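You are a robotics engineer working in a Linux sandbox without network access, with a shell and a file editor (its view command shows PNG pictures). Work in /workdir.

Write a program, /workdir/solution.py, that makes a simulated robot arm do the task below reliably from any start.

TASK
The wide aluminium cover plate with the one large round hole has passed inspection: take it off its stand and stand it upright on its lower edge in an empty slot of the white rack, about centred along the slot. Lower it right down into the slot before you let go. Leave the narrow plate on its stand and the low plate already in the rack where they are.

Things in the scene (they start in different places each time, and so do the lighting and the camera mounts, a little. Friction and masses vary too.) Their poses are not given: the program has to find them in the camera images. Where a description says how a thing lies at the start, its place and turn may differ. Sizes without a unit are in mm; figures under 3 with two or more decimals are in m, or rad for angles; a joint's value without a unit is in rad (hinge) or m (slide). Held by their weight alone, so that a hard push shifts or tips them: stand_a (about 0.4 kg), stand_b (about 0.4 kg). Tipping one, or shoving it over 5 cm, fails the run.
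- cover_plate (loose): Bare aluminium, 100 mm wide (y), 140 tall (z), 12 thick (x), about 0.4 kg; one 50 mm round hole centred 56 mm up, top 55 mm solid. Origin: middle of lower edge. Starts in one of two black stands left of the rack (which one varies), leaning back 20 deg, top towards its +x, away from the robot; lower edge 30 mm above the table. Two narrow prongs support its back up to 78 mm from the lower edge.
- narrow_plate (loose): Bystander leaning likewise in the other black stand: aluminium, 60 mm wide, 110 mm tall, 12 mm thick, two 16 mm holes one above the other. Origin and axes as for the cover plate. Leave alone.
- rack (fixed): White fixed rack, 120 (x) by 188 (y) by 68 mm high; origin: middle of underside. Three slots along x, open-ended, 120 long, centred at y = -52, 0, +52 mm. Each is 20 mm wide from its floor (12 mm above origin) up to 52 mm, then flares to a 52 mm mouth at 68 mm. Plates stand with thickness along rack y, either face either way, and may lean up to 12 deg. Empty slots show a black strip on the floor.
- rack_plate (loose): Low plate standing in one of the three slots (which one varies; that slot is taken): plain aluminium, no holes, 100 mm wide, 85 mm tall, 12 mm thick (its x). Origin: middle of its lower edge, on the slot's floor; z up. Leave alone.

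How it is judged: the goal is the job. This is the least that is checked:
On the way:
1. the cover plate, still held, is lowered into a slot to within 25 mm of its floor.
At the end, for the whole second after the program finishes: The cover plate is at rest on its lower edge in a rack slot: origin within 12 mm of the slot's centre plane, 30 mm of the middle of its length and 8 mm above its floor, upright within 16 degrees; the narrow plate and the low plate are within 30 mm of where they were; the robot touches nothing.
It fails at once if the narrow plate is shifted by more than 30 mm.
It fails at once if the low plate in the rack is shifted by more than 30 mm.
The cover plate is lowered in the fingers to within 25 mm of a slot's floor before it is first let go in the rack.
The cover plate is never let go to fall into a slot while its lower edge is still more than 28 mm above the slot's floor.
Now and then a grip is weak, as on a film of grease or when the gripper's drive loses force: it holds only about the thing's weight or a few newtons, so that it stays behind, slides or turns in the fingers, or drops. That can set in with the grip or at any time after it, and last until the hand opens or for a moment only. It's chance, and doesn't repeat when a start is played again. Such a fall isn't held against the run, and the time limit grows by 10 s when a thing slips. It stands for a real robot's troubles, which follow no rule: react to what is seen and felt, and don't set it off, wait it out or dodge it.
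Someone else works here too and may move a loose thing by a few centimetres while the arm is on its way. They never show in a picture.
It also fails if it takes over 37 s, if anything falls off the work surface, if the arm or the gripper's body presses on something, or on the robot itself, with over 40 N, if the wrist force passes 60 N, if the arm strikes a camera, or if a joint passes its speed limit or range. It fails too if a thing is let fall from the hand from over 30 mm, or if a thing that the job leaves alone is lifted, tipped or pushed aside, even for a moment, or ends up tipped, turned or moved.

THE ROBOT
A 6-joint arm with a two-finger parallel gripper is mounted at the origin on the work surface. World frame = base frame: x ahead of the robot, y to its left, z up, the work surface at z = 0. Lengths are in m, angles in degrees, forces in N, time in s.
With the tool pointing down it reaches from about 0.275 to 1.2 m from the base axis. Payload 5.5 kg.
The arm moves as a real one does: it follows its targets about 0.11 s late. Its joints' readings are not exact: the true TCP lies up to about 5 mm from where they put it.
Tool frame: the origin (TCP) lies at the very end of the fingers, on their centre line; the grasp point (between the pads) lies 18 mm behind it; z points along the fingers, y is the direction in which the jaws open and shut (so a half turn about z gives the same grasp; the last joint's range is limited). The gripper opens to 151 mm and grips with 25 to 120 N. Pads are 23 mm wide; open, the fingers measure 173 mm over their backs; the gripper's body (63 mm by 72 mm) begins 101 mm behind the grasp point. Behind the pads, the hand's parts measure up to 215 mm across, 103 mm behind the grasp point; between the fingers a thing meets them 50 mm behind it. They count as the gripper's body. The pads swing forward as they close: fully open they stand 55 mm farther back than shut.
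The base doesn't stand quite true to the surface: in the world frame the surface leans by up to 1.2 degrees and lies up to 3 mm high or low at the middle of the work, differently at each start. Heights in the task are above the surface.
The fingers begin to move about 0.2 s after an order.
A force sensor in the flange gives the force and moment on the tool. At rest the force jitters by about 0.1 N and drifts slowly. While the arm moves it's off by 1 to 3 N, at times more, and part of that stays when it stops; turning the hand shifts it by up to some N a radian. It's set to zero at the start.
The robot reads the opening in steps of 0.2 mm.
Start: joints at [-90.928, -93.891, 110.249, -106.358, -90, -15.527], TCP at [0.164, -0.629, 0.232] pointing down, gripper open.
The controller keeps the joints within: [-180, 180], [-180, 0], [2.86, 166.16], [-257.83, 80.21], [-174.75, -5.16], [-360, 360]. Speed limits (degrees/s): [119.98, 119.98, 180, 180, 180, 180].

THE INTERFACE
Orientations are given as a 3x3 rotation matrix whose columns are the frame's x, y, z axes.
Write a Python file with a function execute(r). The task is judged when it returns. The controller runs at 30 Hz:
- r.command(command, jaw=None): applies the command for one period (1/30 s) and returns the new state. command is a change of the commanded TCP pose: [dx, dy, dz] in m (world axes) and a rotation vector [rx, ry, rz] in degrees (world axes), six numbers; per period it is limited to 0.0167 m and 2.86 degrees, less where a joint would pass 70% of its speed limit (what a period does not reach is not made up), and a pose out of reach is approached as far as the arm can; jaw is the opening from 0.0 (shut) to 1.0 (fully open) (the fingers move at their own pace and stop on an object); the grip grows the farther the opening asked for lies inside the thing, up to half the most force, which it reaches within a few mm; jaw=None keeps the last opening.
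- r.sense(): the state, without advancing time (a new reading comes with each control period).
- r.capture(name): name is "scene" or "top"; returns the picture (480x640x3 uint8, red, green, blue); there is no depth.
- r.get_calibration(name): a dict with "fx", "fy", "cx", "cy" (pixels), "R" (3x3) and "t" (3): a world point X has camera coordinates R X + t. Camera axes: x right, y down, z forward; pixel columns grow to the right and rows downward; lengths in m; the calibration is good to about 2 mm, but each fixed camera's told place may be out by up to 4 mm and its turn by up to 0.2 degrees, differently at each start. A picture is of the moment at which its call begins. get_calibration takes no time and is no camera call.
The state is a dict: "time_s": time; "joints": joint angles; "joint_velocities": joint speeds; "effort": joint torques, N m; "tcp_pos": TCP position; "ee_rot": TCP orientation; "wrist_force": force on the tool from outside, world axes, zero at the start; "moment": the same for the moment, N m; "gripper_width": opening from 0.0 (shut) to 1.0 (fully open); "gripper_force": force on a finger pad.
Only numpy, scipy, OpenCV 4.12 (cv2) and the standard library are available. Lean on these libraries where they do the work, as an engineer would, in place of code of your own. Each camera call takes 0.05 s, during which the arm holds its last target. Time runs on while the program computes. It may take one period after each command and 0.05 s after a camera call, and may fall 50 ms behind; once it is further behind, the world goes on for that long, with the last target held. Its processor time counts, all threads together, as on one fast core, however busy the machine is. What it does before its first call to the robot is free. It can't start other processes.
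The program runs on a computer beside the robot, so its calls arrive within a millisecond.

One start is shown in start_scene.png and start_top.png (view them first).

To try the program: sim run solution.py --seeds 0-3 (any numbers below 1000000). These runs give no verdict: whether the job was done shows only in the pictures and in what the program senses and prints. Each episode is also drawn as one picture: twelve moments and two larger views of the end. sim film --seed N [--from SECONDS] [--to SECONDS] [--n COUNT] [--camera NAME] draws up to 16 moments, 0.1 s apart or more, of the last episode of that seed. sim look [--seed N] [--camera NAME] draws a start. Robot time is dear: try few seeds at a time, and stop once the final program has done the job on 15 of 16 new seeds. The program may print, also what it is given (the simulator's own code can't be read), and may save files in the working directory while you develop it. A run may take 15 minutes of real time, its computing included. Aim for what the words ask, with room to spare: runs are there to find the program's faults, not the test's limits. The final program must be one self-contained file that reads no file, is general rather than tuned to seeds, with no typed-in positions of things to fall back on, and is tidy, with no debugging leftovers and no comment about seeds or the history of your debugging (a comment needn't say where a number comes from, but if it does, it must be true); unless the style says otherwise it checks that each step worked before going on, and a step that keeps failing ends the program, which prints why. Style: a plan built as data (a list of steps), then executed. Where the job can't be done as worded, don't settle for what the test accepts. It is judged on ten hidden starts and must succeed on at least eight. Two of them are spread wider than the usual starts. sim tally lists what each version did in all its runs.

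View /workdir/start_scene.png

View /workdir/start_top.png

```bash
cd /workdir; ls -la; sim --help; sim run --help; sim look --help; sim film --help; nproc; python -V
```

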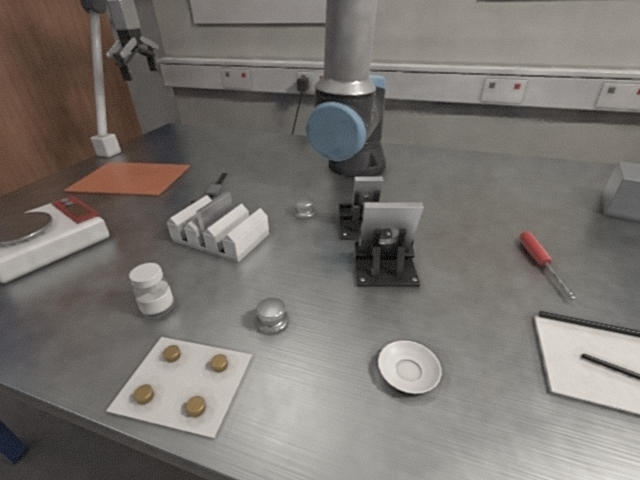

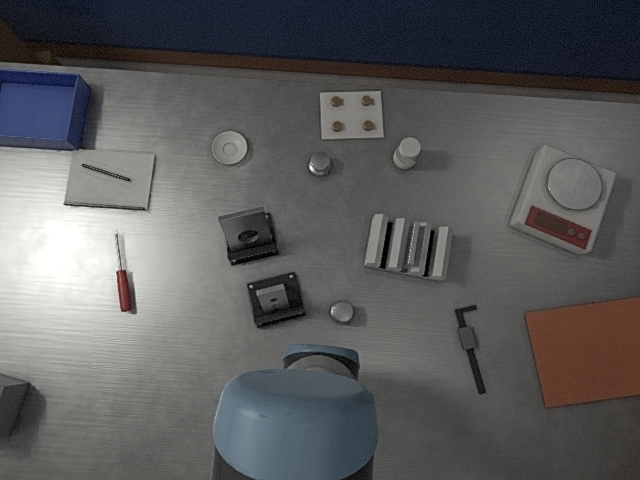

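```text
total 828
drwxr-xr-x  3 agent agent   4096 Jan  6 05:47 .
drwxr-xr-x 23 root  root    4096 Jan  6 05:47 ..
drwxr-xr-x  2 agent agent   4096 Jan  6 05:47 pics
-rw-r--r--  1 agent agent 412604 Jan  1  1970 start_scene.png
-rw-r--r--  1 agent agent 419388 Jan  1  1970 start_top.png
usage: sim [-h] {run,look,film,tally} ...

positional arguments:
  {run,look,film,tally}

options:
  -h, --help            show this help message and exit
usage: sim run [-h] [--seeds SEEDS] [--film] program

positional arguments:
  program

options:
  -h, --help     show this help message and exit
  --seeds SEEDS
  --film
usage: sim look [-h] [--seed SEED] [--camera CAMERA]

options:
  -h, --help       show this help message and exit
  --seed SEED
  --camera CAMERA
usage: sim film [-h] [--seed SEED] [--from START] [--to STOP] [--n N]
                [--camera CAMERA]

options:
  -h, --help       show this help message and exit
  --seed SEED
  --from START
  --to STOP
  --n N
  --camera CAMERA
4
Python 3.13.15
```

```bash
cd /workdir; mkdir -p data; cat > grab.py <<'E'
import numpy as np, pickle, os, glob
def execute(r):
    d={'s':r.sense()}
    for c in ('scene','top'):
        d[c]=[r.capture(c) for _ in range(4)]
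        d[c+'_cal']=r.get_calibration(c)
    n=len(glob.glob('/workdir/data/g*.pkl'))
    import time
    pickle.dump(d,open('/workdir/data/g%d_%d.pkl'%(time.time_ns(),os.getpid()),'wb'))
    print(d['s'],d['scene_cal'],d['top_cal'])
E
time sim run grab.py --seeds 0-1; ls data pics; sim look --seed 2
```

```text
seed 0: ran (1.7 s)
  peaks (forces smoothed over 0.04 s; joint_speed as a share of its limit): {'wrist_N': 0.04, 'joint_speed': 0.0}
  printed:
    {'time_s': 0.0, 'joints': array([ -90.92859945,  -93.89069091,  110.24890592, -106.35807865,
            -90.00013165,  -15.52767827]), 'joint_velocities': array([ 0.09275096, -0.05423153, -0.12516281, -0.11286476, -0.10082301,
           -0.00889004]), 'effort': array([-3.28621606e-01, -3.94533113e+01, -4.73394125e+01, -4.56204136e+00,
            1.26103337e-02,  6.25888632e-03]), 'tcp_pos': array([ 0.16382631, -0.6290284 ,  0.23200749]), 'ee_rot': array([[ 2.52053800e-01, -9.67713223e-01, -2.25878938e-06],
           [-9.67713223e-01, -2.52053800e-01,  2.41674309e-06],
           [-2.90805069e-06,  1.57671107e-06, -1.00000000e+00]]), 'wrist_force': array([0., 0., 0.]), 'moment': array([-6.06161435e-05, -8.52888504e-04,  5.15921126e-04]), 'gripper_force': 0.0, 'gripper_width': 0.9994827586206897} {'fx': 352.4412711416595, 'fy': 352.4412711416595, 'cx': 314.06404947927507, 'cy': 241.41617812447157, 'R': array([[-0.35756077,  0.9337359 ,  0.01695784],
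           [ 0.5351815 ,  0.21975338, -0.81565263],
           [-0.76533069, -0.28256986, -0.57829336]]), 't': array([ 0.14846883, -0.24388354,  1.16586179])} {'fx': 482.45442592377844, 'fy': 482.45442592377844, 'cx': 309.35992606194736, 'cy': 239.61381486391878, 'R': array([[-0.02270485, -0.9996548 , -0.01322013],
           [-0.97403281,  0.02509862, -0.22501142],
           [ 0.22526555,  0.00776799, -0.97426644]]), 't': array([0.03278003, 0.51817516, 1.07644139])}
seed 1: ran (1.7 s)
  peaks (forces smoothed over 0.04 s; joint_speed as a share of its limit): {'wrist_N': 0.05, 'joint_speed': 0.0}
  printed:
    {'time_s': 0.0, 'joints': array([ -90.92835667,  -93.89046799,  110.24858067, -106.35832684,
            -90.00006063,  -15.52703209]), 'joint_velocities': array([-0.05811813,  0.0340812 , -0.17506664,  0.01514682,  0.16501783,
            0.15256293]), 'effort': array([ 7.49026041e-01, -4.05034392e+01, -4.71324300e+01, -4.52013877e+00,
            7.99512316e-02,  1.44239612e-02]), 'tcp_pos': array([ 0.16382938, -0.62903282,  0.23200937]), 'ee_rot': array([[ 2.52046986e-01, -9.67714998e-01, -1.11858891e-06],
           [-9.67714998e-01, -2.52046986e-01, -3.72020150e-06],
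           [ 3.31815782e-06,  2.02014084e-06, -1.00000000e+00]]), 'wrist_force': array([0., 0., 0.]), 'moment': array([0.00988546, 0.00658993, 0.00372495]), 'gripper_force': 0.0, 'gripper_width': 0.9994827586206897} {'fx': 352.4412711416595, 'fy': 352.4412711416595, 'cx': 314.06404947927507, 'cy': 241.41617812447157, 'R': array([[-0.30891779,  0.95102097,  0.01135397],
           [ 0.50672348,  0.17467672, -0.84422708],
           [-0.80486093, -0.25504344, -0.5358654 ]]), 't': array([ 0.11334576, -0.2334785 ,  1.15717796])} {'fx': 482.45442592377844, 'fy': 482.45442592377844, 'cx': 309.35992606194736, 'cy': 239.61381486391878, 'R': array([[-0.03870674, -0.99922709, -0.00685583],
           [-0.97544932,  0.03927243, -0.21669402],
           [ 0.21679578, -0.00170001, -0.9762155 ]]), 't': array([0.05397312, 0.51712184, 1.10375897])}
2 run
data:
g1799214476097498239_864.pkl
g1799214476427572023_865.pkl

pics:
picture: /workdir/pics/look_1.png

real	0m5.782s
user	0m0.028s
sys	0m0.011s
```

```bash
cd /workdir; sed -i 's/^    print.*//' grab.py; sim run grab.py --seeds 2-11 | grep -c ran; ls data pics; cat > load.py <<'E'
import pickle,glob,numpy as np,cv2
F=sorted(glob.glob('/workdir/data/g*.pkl'))
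D=[pickle.load(open(f,'rb')) for f in F]
E
python -c "
from load import *
for c in ('top','scene'):
  ims=[np.mean(d[c],0).astype('uint8')[...,::-1] for d in D]
  cv2.imwrite(c+'_all.png',np.vstack([np.hstack(ims[i:i+3]) for i in range(0,12,3)]))
for d in D:
  print([np.round(-d[c+'_cal']['R'].T@d[c+'_cal']['t'],3) for c in ('top','scene')], np.std(d['top'],0).mean())
"
```

View /workdir/top_all.png

View /workdir/scene_all.png

```text
10
data:
g1799214476097498239_864.pkl
g1799214476427572023_865.pkl
g1799214494160031998_1733.pkl
g1799214495456254605_1741.pkl
g1799214495694614809_1735.pkl
g1799214495718799280_1737.pkl
g1799214500714599107_3269.pkl
g1799214502048314582_3272.pkl
g1799214502189924798_3275.pkl
g1799214503058728518_3278.pkl
g1799214506531111164_4706.pkl
g1799214506739901012_4856.pkl

pics:
look_1.png
[array([0.263, 0.011, 1.166]), array([1.076, 0.244, 0.473])] 1.9879031485492664
[array([0.267, 0.035, 1.19 ]), array([1.085, 0.228, 0.422])] 1.5603453977208888
[array([0.253, 0.036, 1.188]), array([1.094, 0.248, 0.46 ])] 1.9285922874933532
[array([0.257, 0.026, 1.176]), array([1.081, 0.228, 0.457])] 2.0953739267625275
[array([0.247, 0.028, 1.183]), array([1.085, 0.236, 0.467])] 1.7680712246464798
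[array([0.262, 0.026, 1.196]), array([1.097, 0.266, 0.45 ])] 1.655101516108861
[array([0.301, 0.016, 1.184]), array([1.083, 0.241, 0.456])] 1.7985605777635263
[array([0.234, 0.007, 1.168]), array([1.066, 0.224, 0.44 ])] 1.7725860760023542
[array([0.287, 0.046, 1.181]), array([1.111, 0.248, 0.425])] 2.2100951434366616
[array([0.272, 0.042, 1.192]), array([1.09 , 0.259, 0.431])] 1.8550295917344173
[array([0.299, 0.017, 1.2  ]), array([1.085, 0.249, 0.448])] 1.8256469693154693
[array([0.245, 0.035, 1.191]), array([1.067, 0.269, 0.455])] 1.6278877327860752
```

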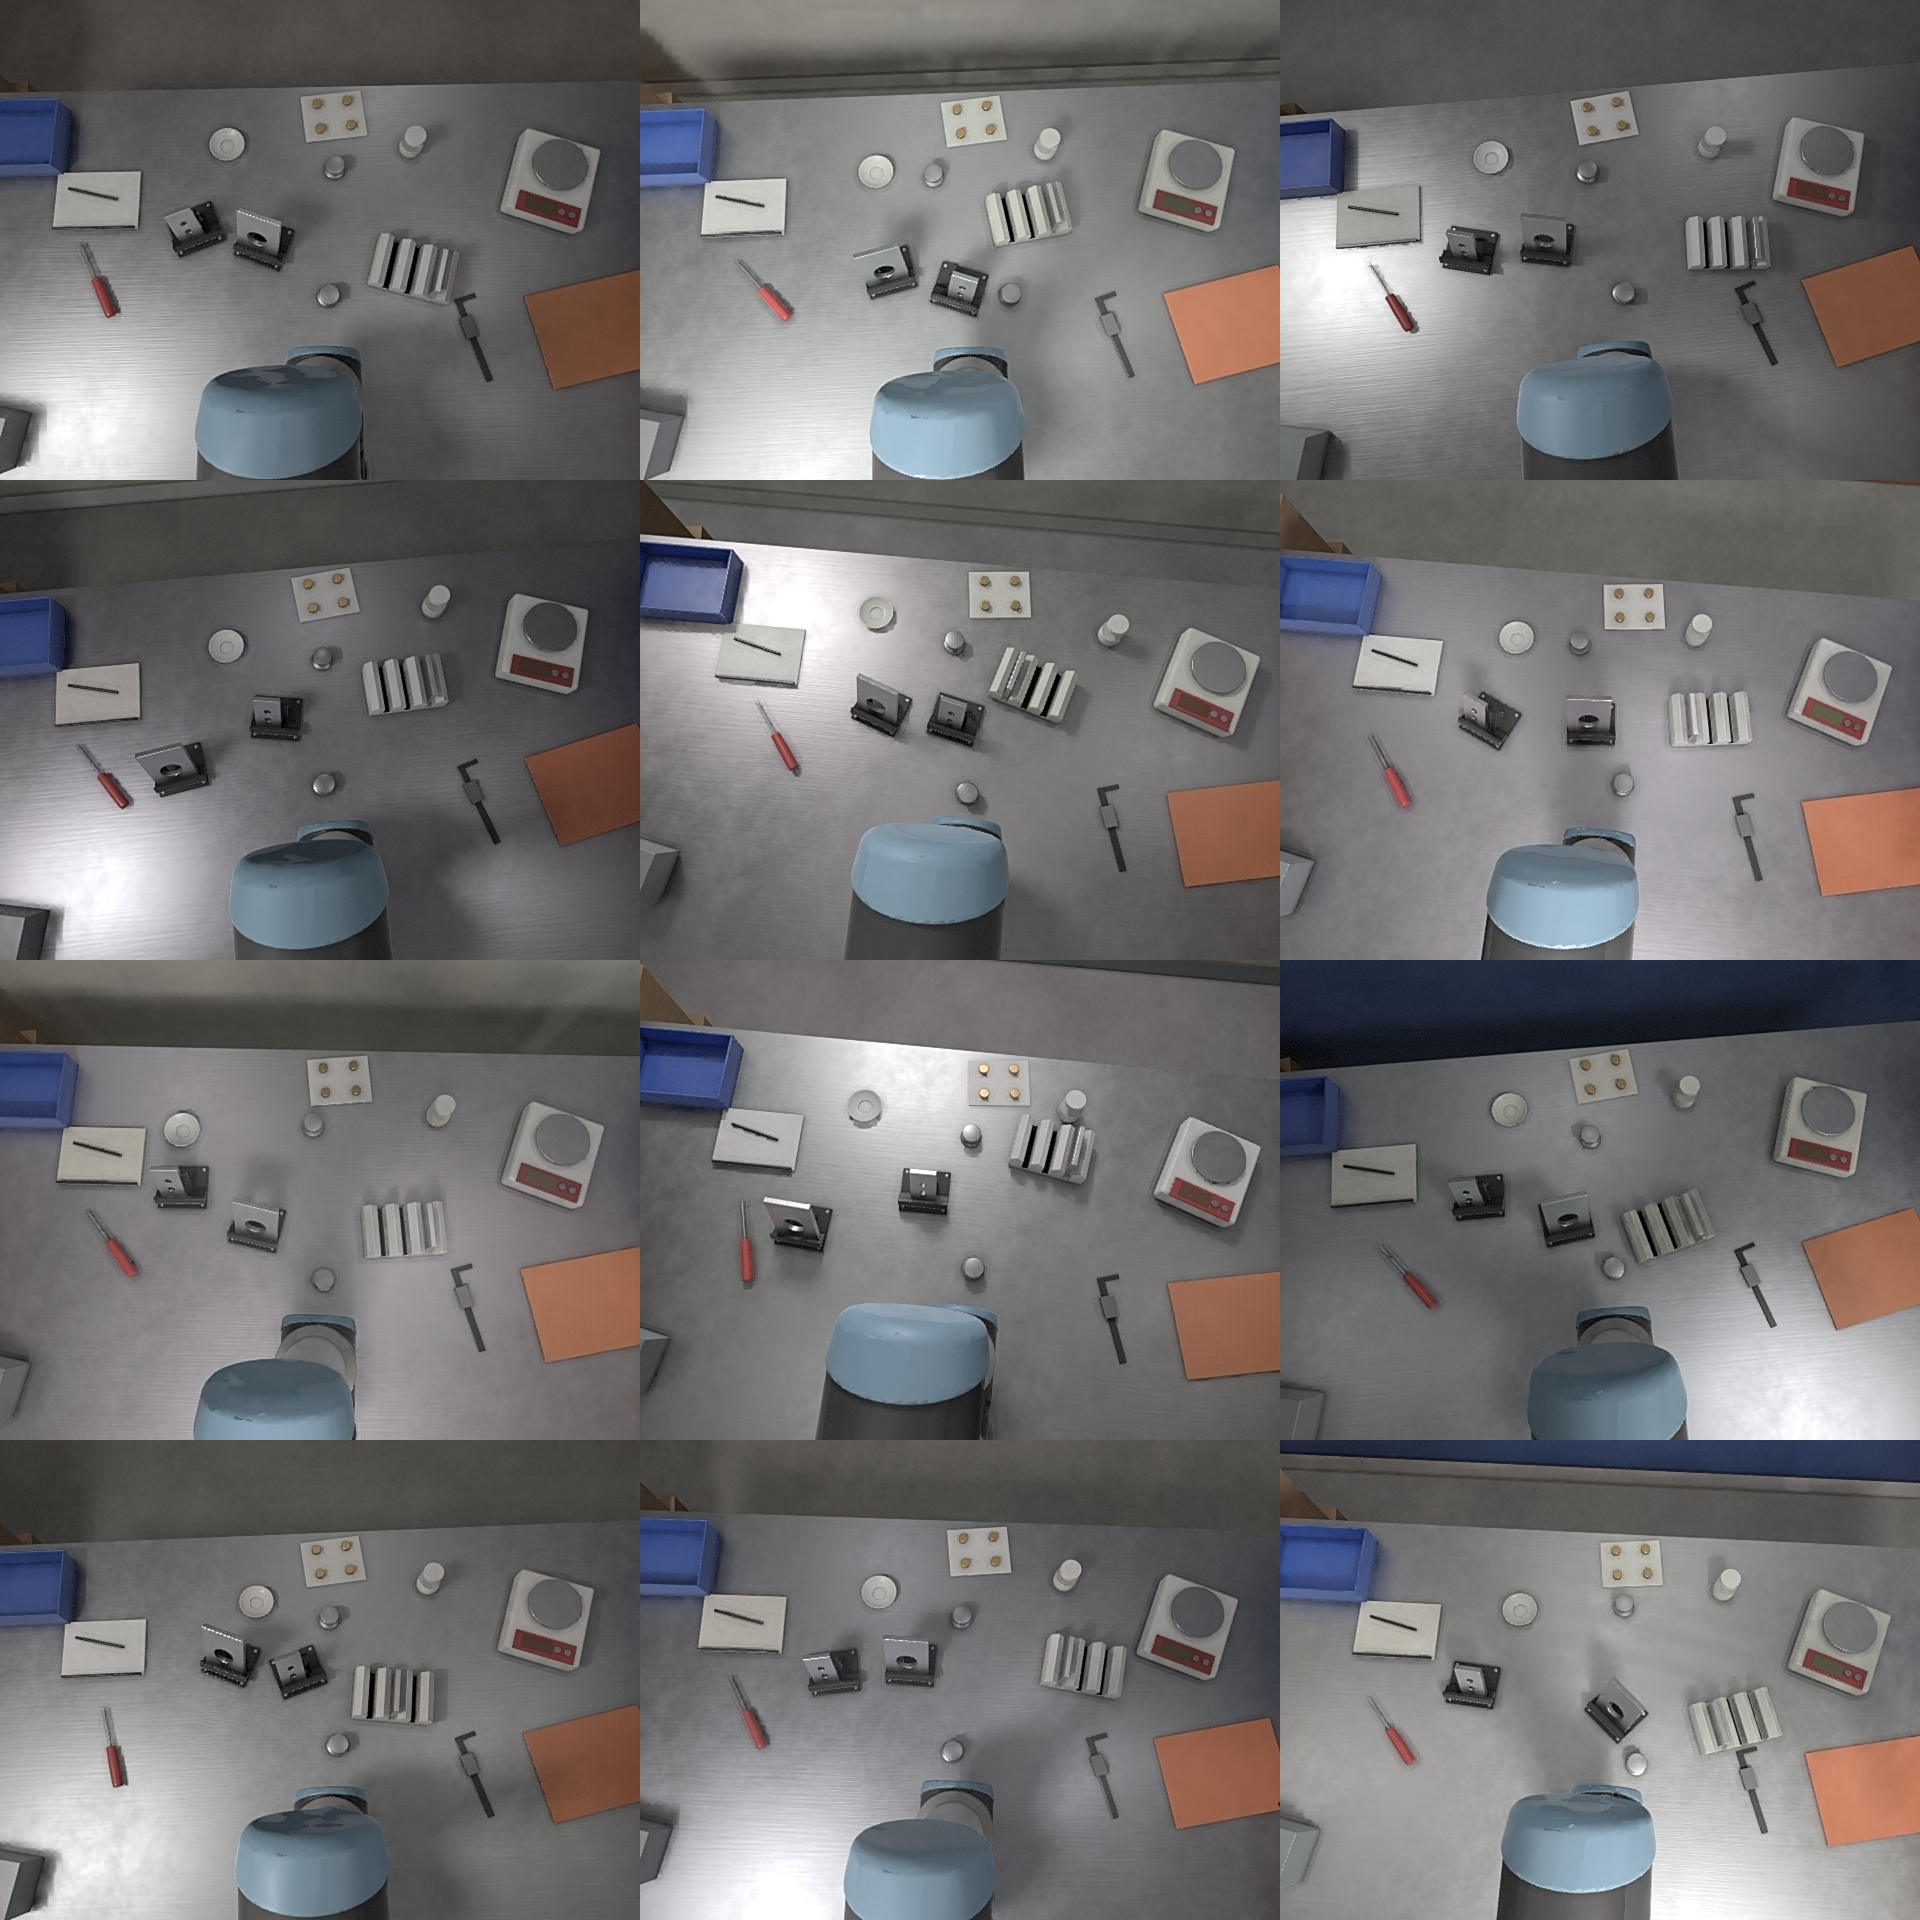

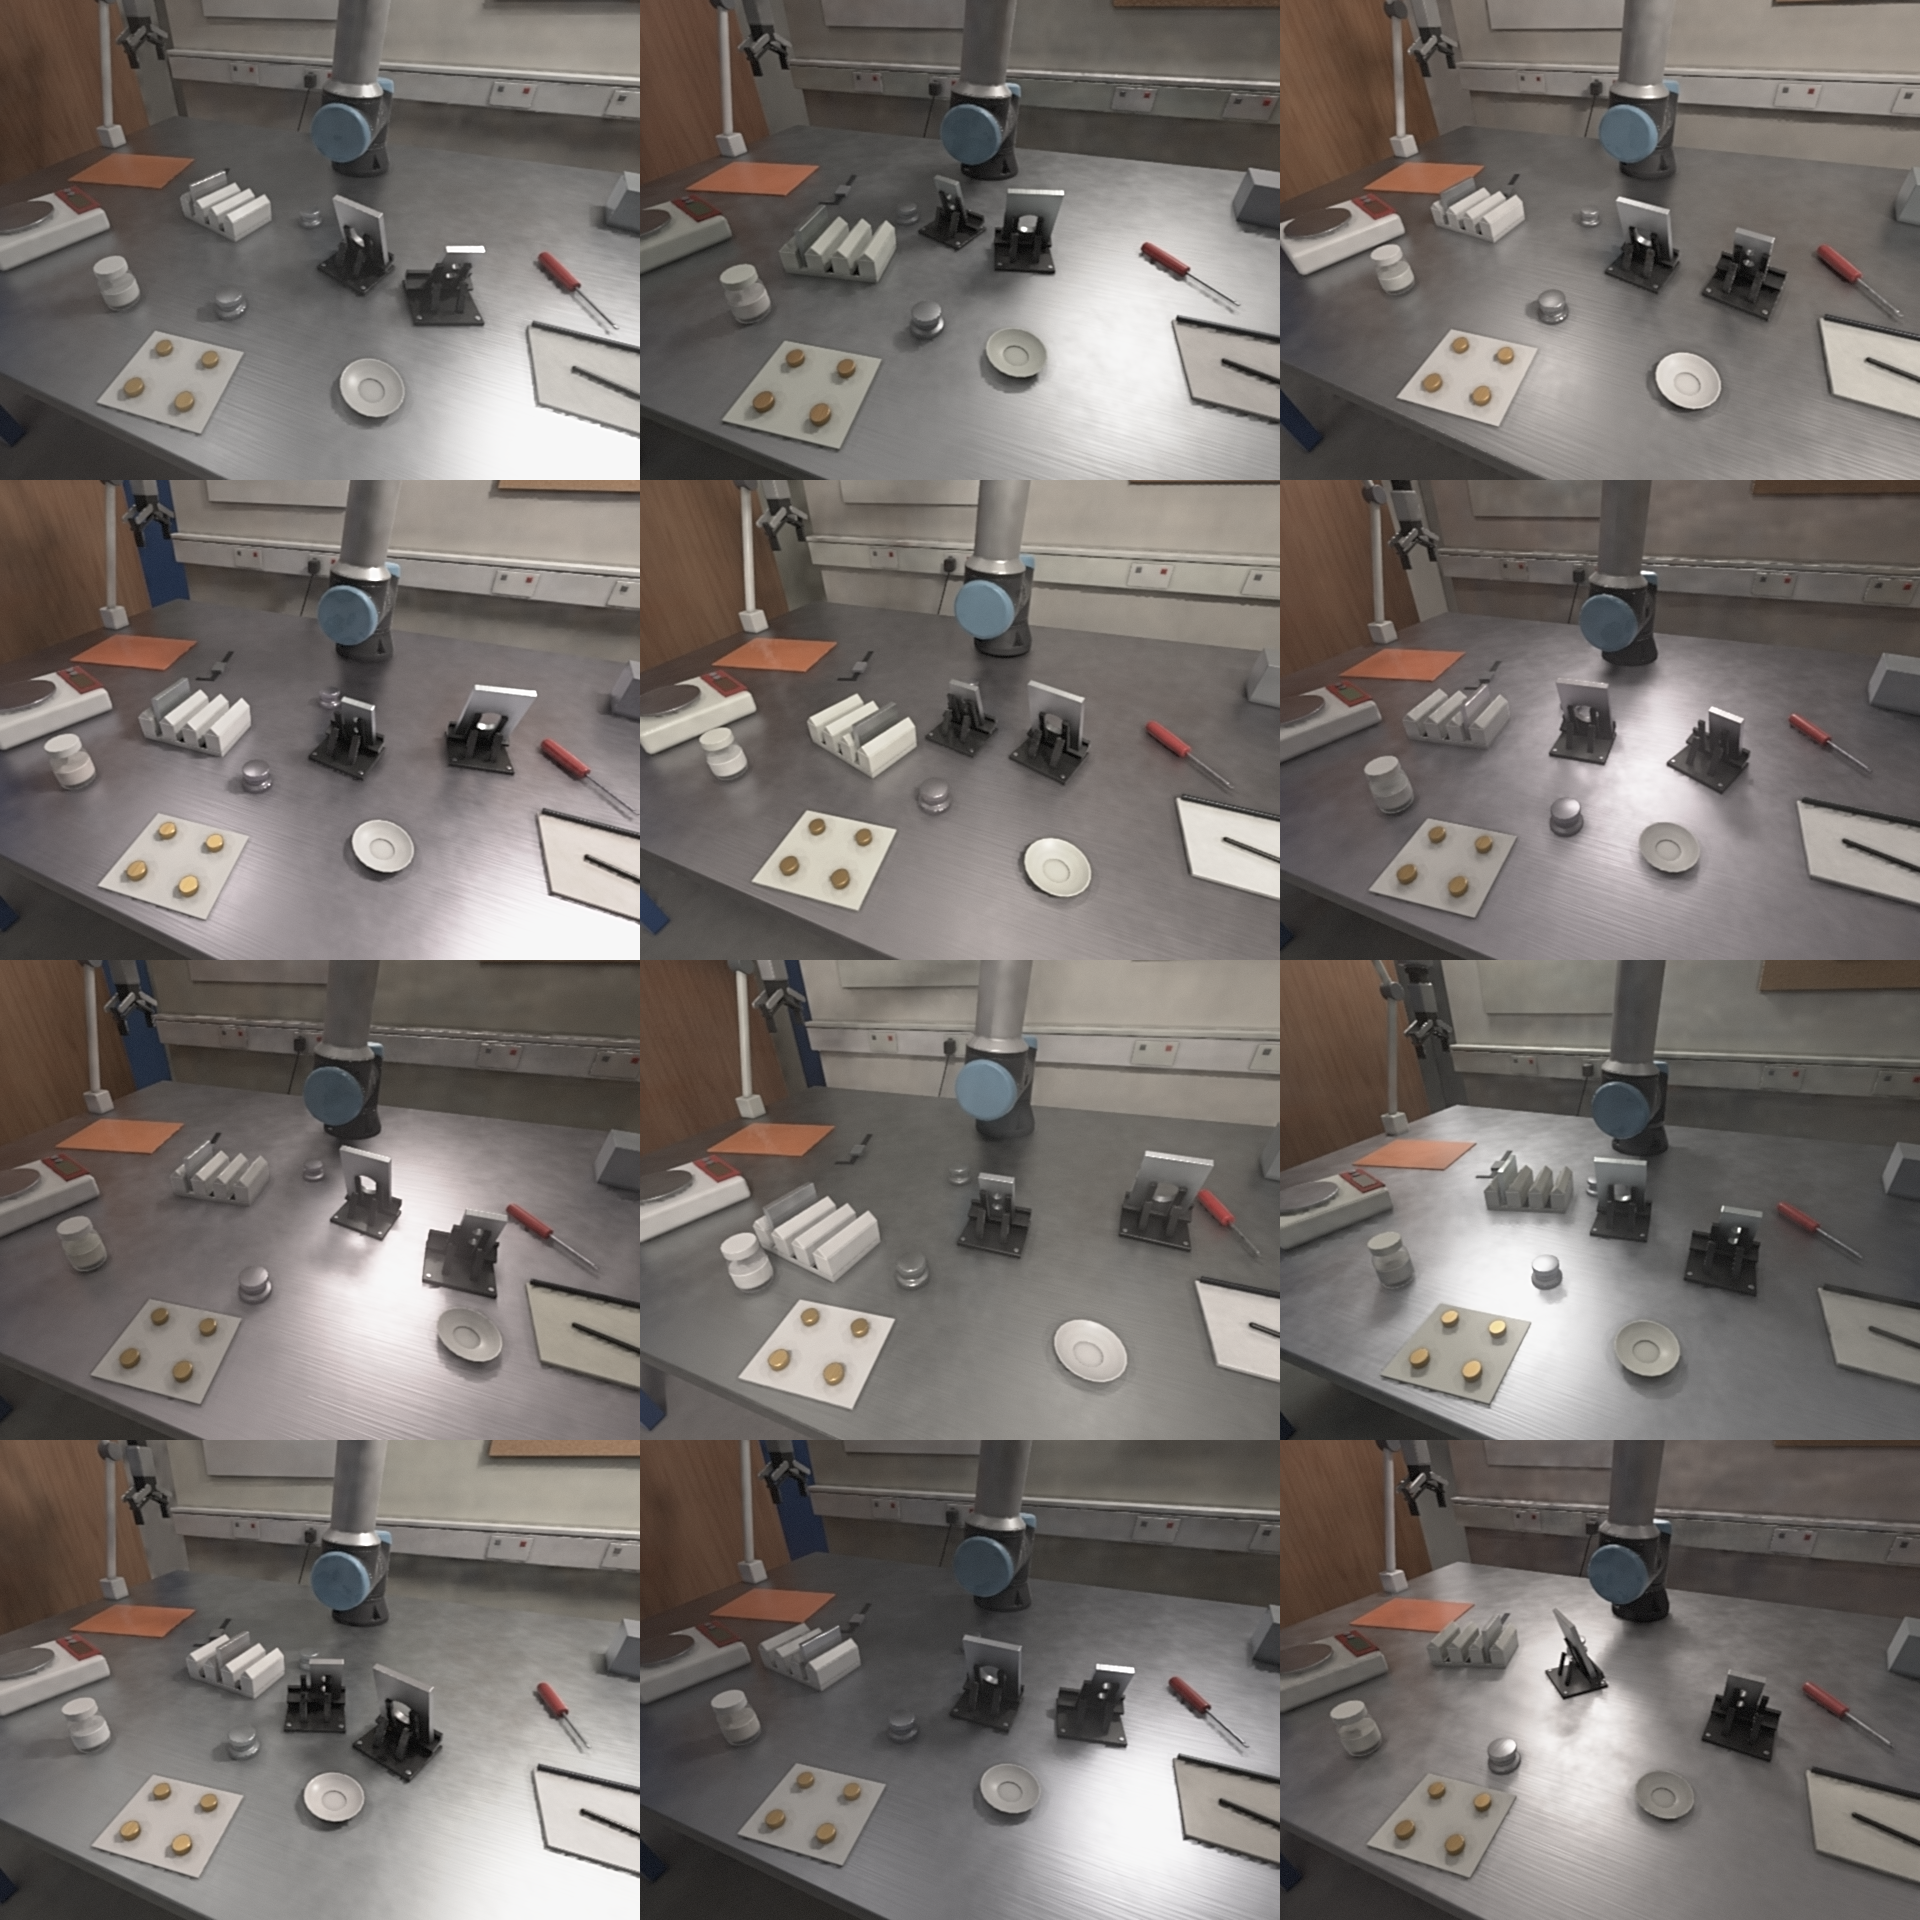

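```bash
cd /workdir; cat >> load.py <<'E'
def proj(cal,X):
    c=np.asarray(X)@cal['R'].T+cal['t']
    return np.stack([cal['fx']*c[...,0]/c[...,2]+cal['cx'],cal['fy']*c[...,1]/c[...,2]+cal['cy']],-1)
def avg(d,c): return np.mean(d[c],0).astype('float32')
def up(im,x0,y0,w,h,k,g=0.75):
    a=cv2.resize(im[y0:y0+h,x0:x0+w],None,fx=k,fy=k,interpolation=cv2.INTER_CUBIC)
    return (255*(np.clip(a,0,255)/255)**g).astype('uint8')[...,::-1]
E
python -c "
from load import *
cv2.imwrite('z1.png',np.vstack([up(avg(D[i],'top'),130,170,350,145,5) for i in (0,1,6)]))
cv2.imwrite('z2.png',np.vstack([up(avg(D[i],'scene'),130,165,400,165,4.5) for i in (0,1,11)]))
"
```

View /workdir/z1.png

View /workdir/z2.png

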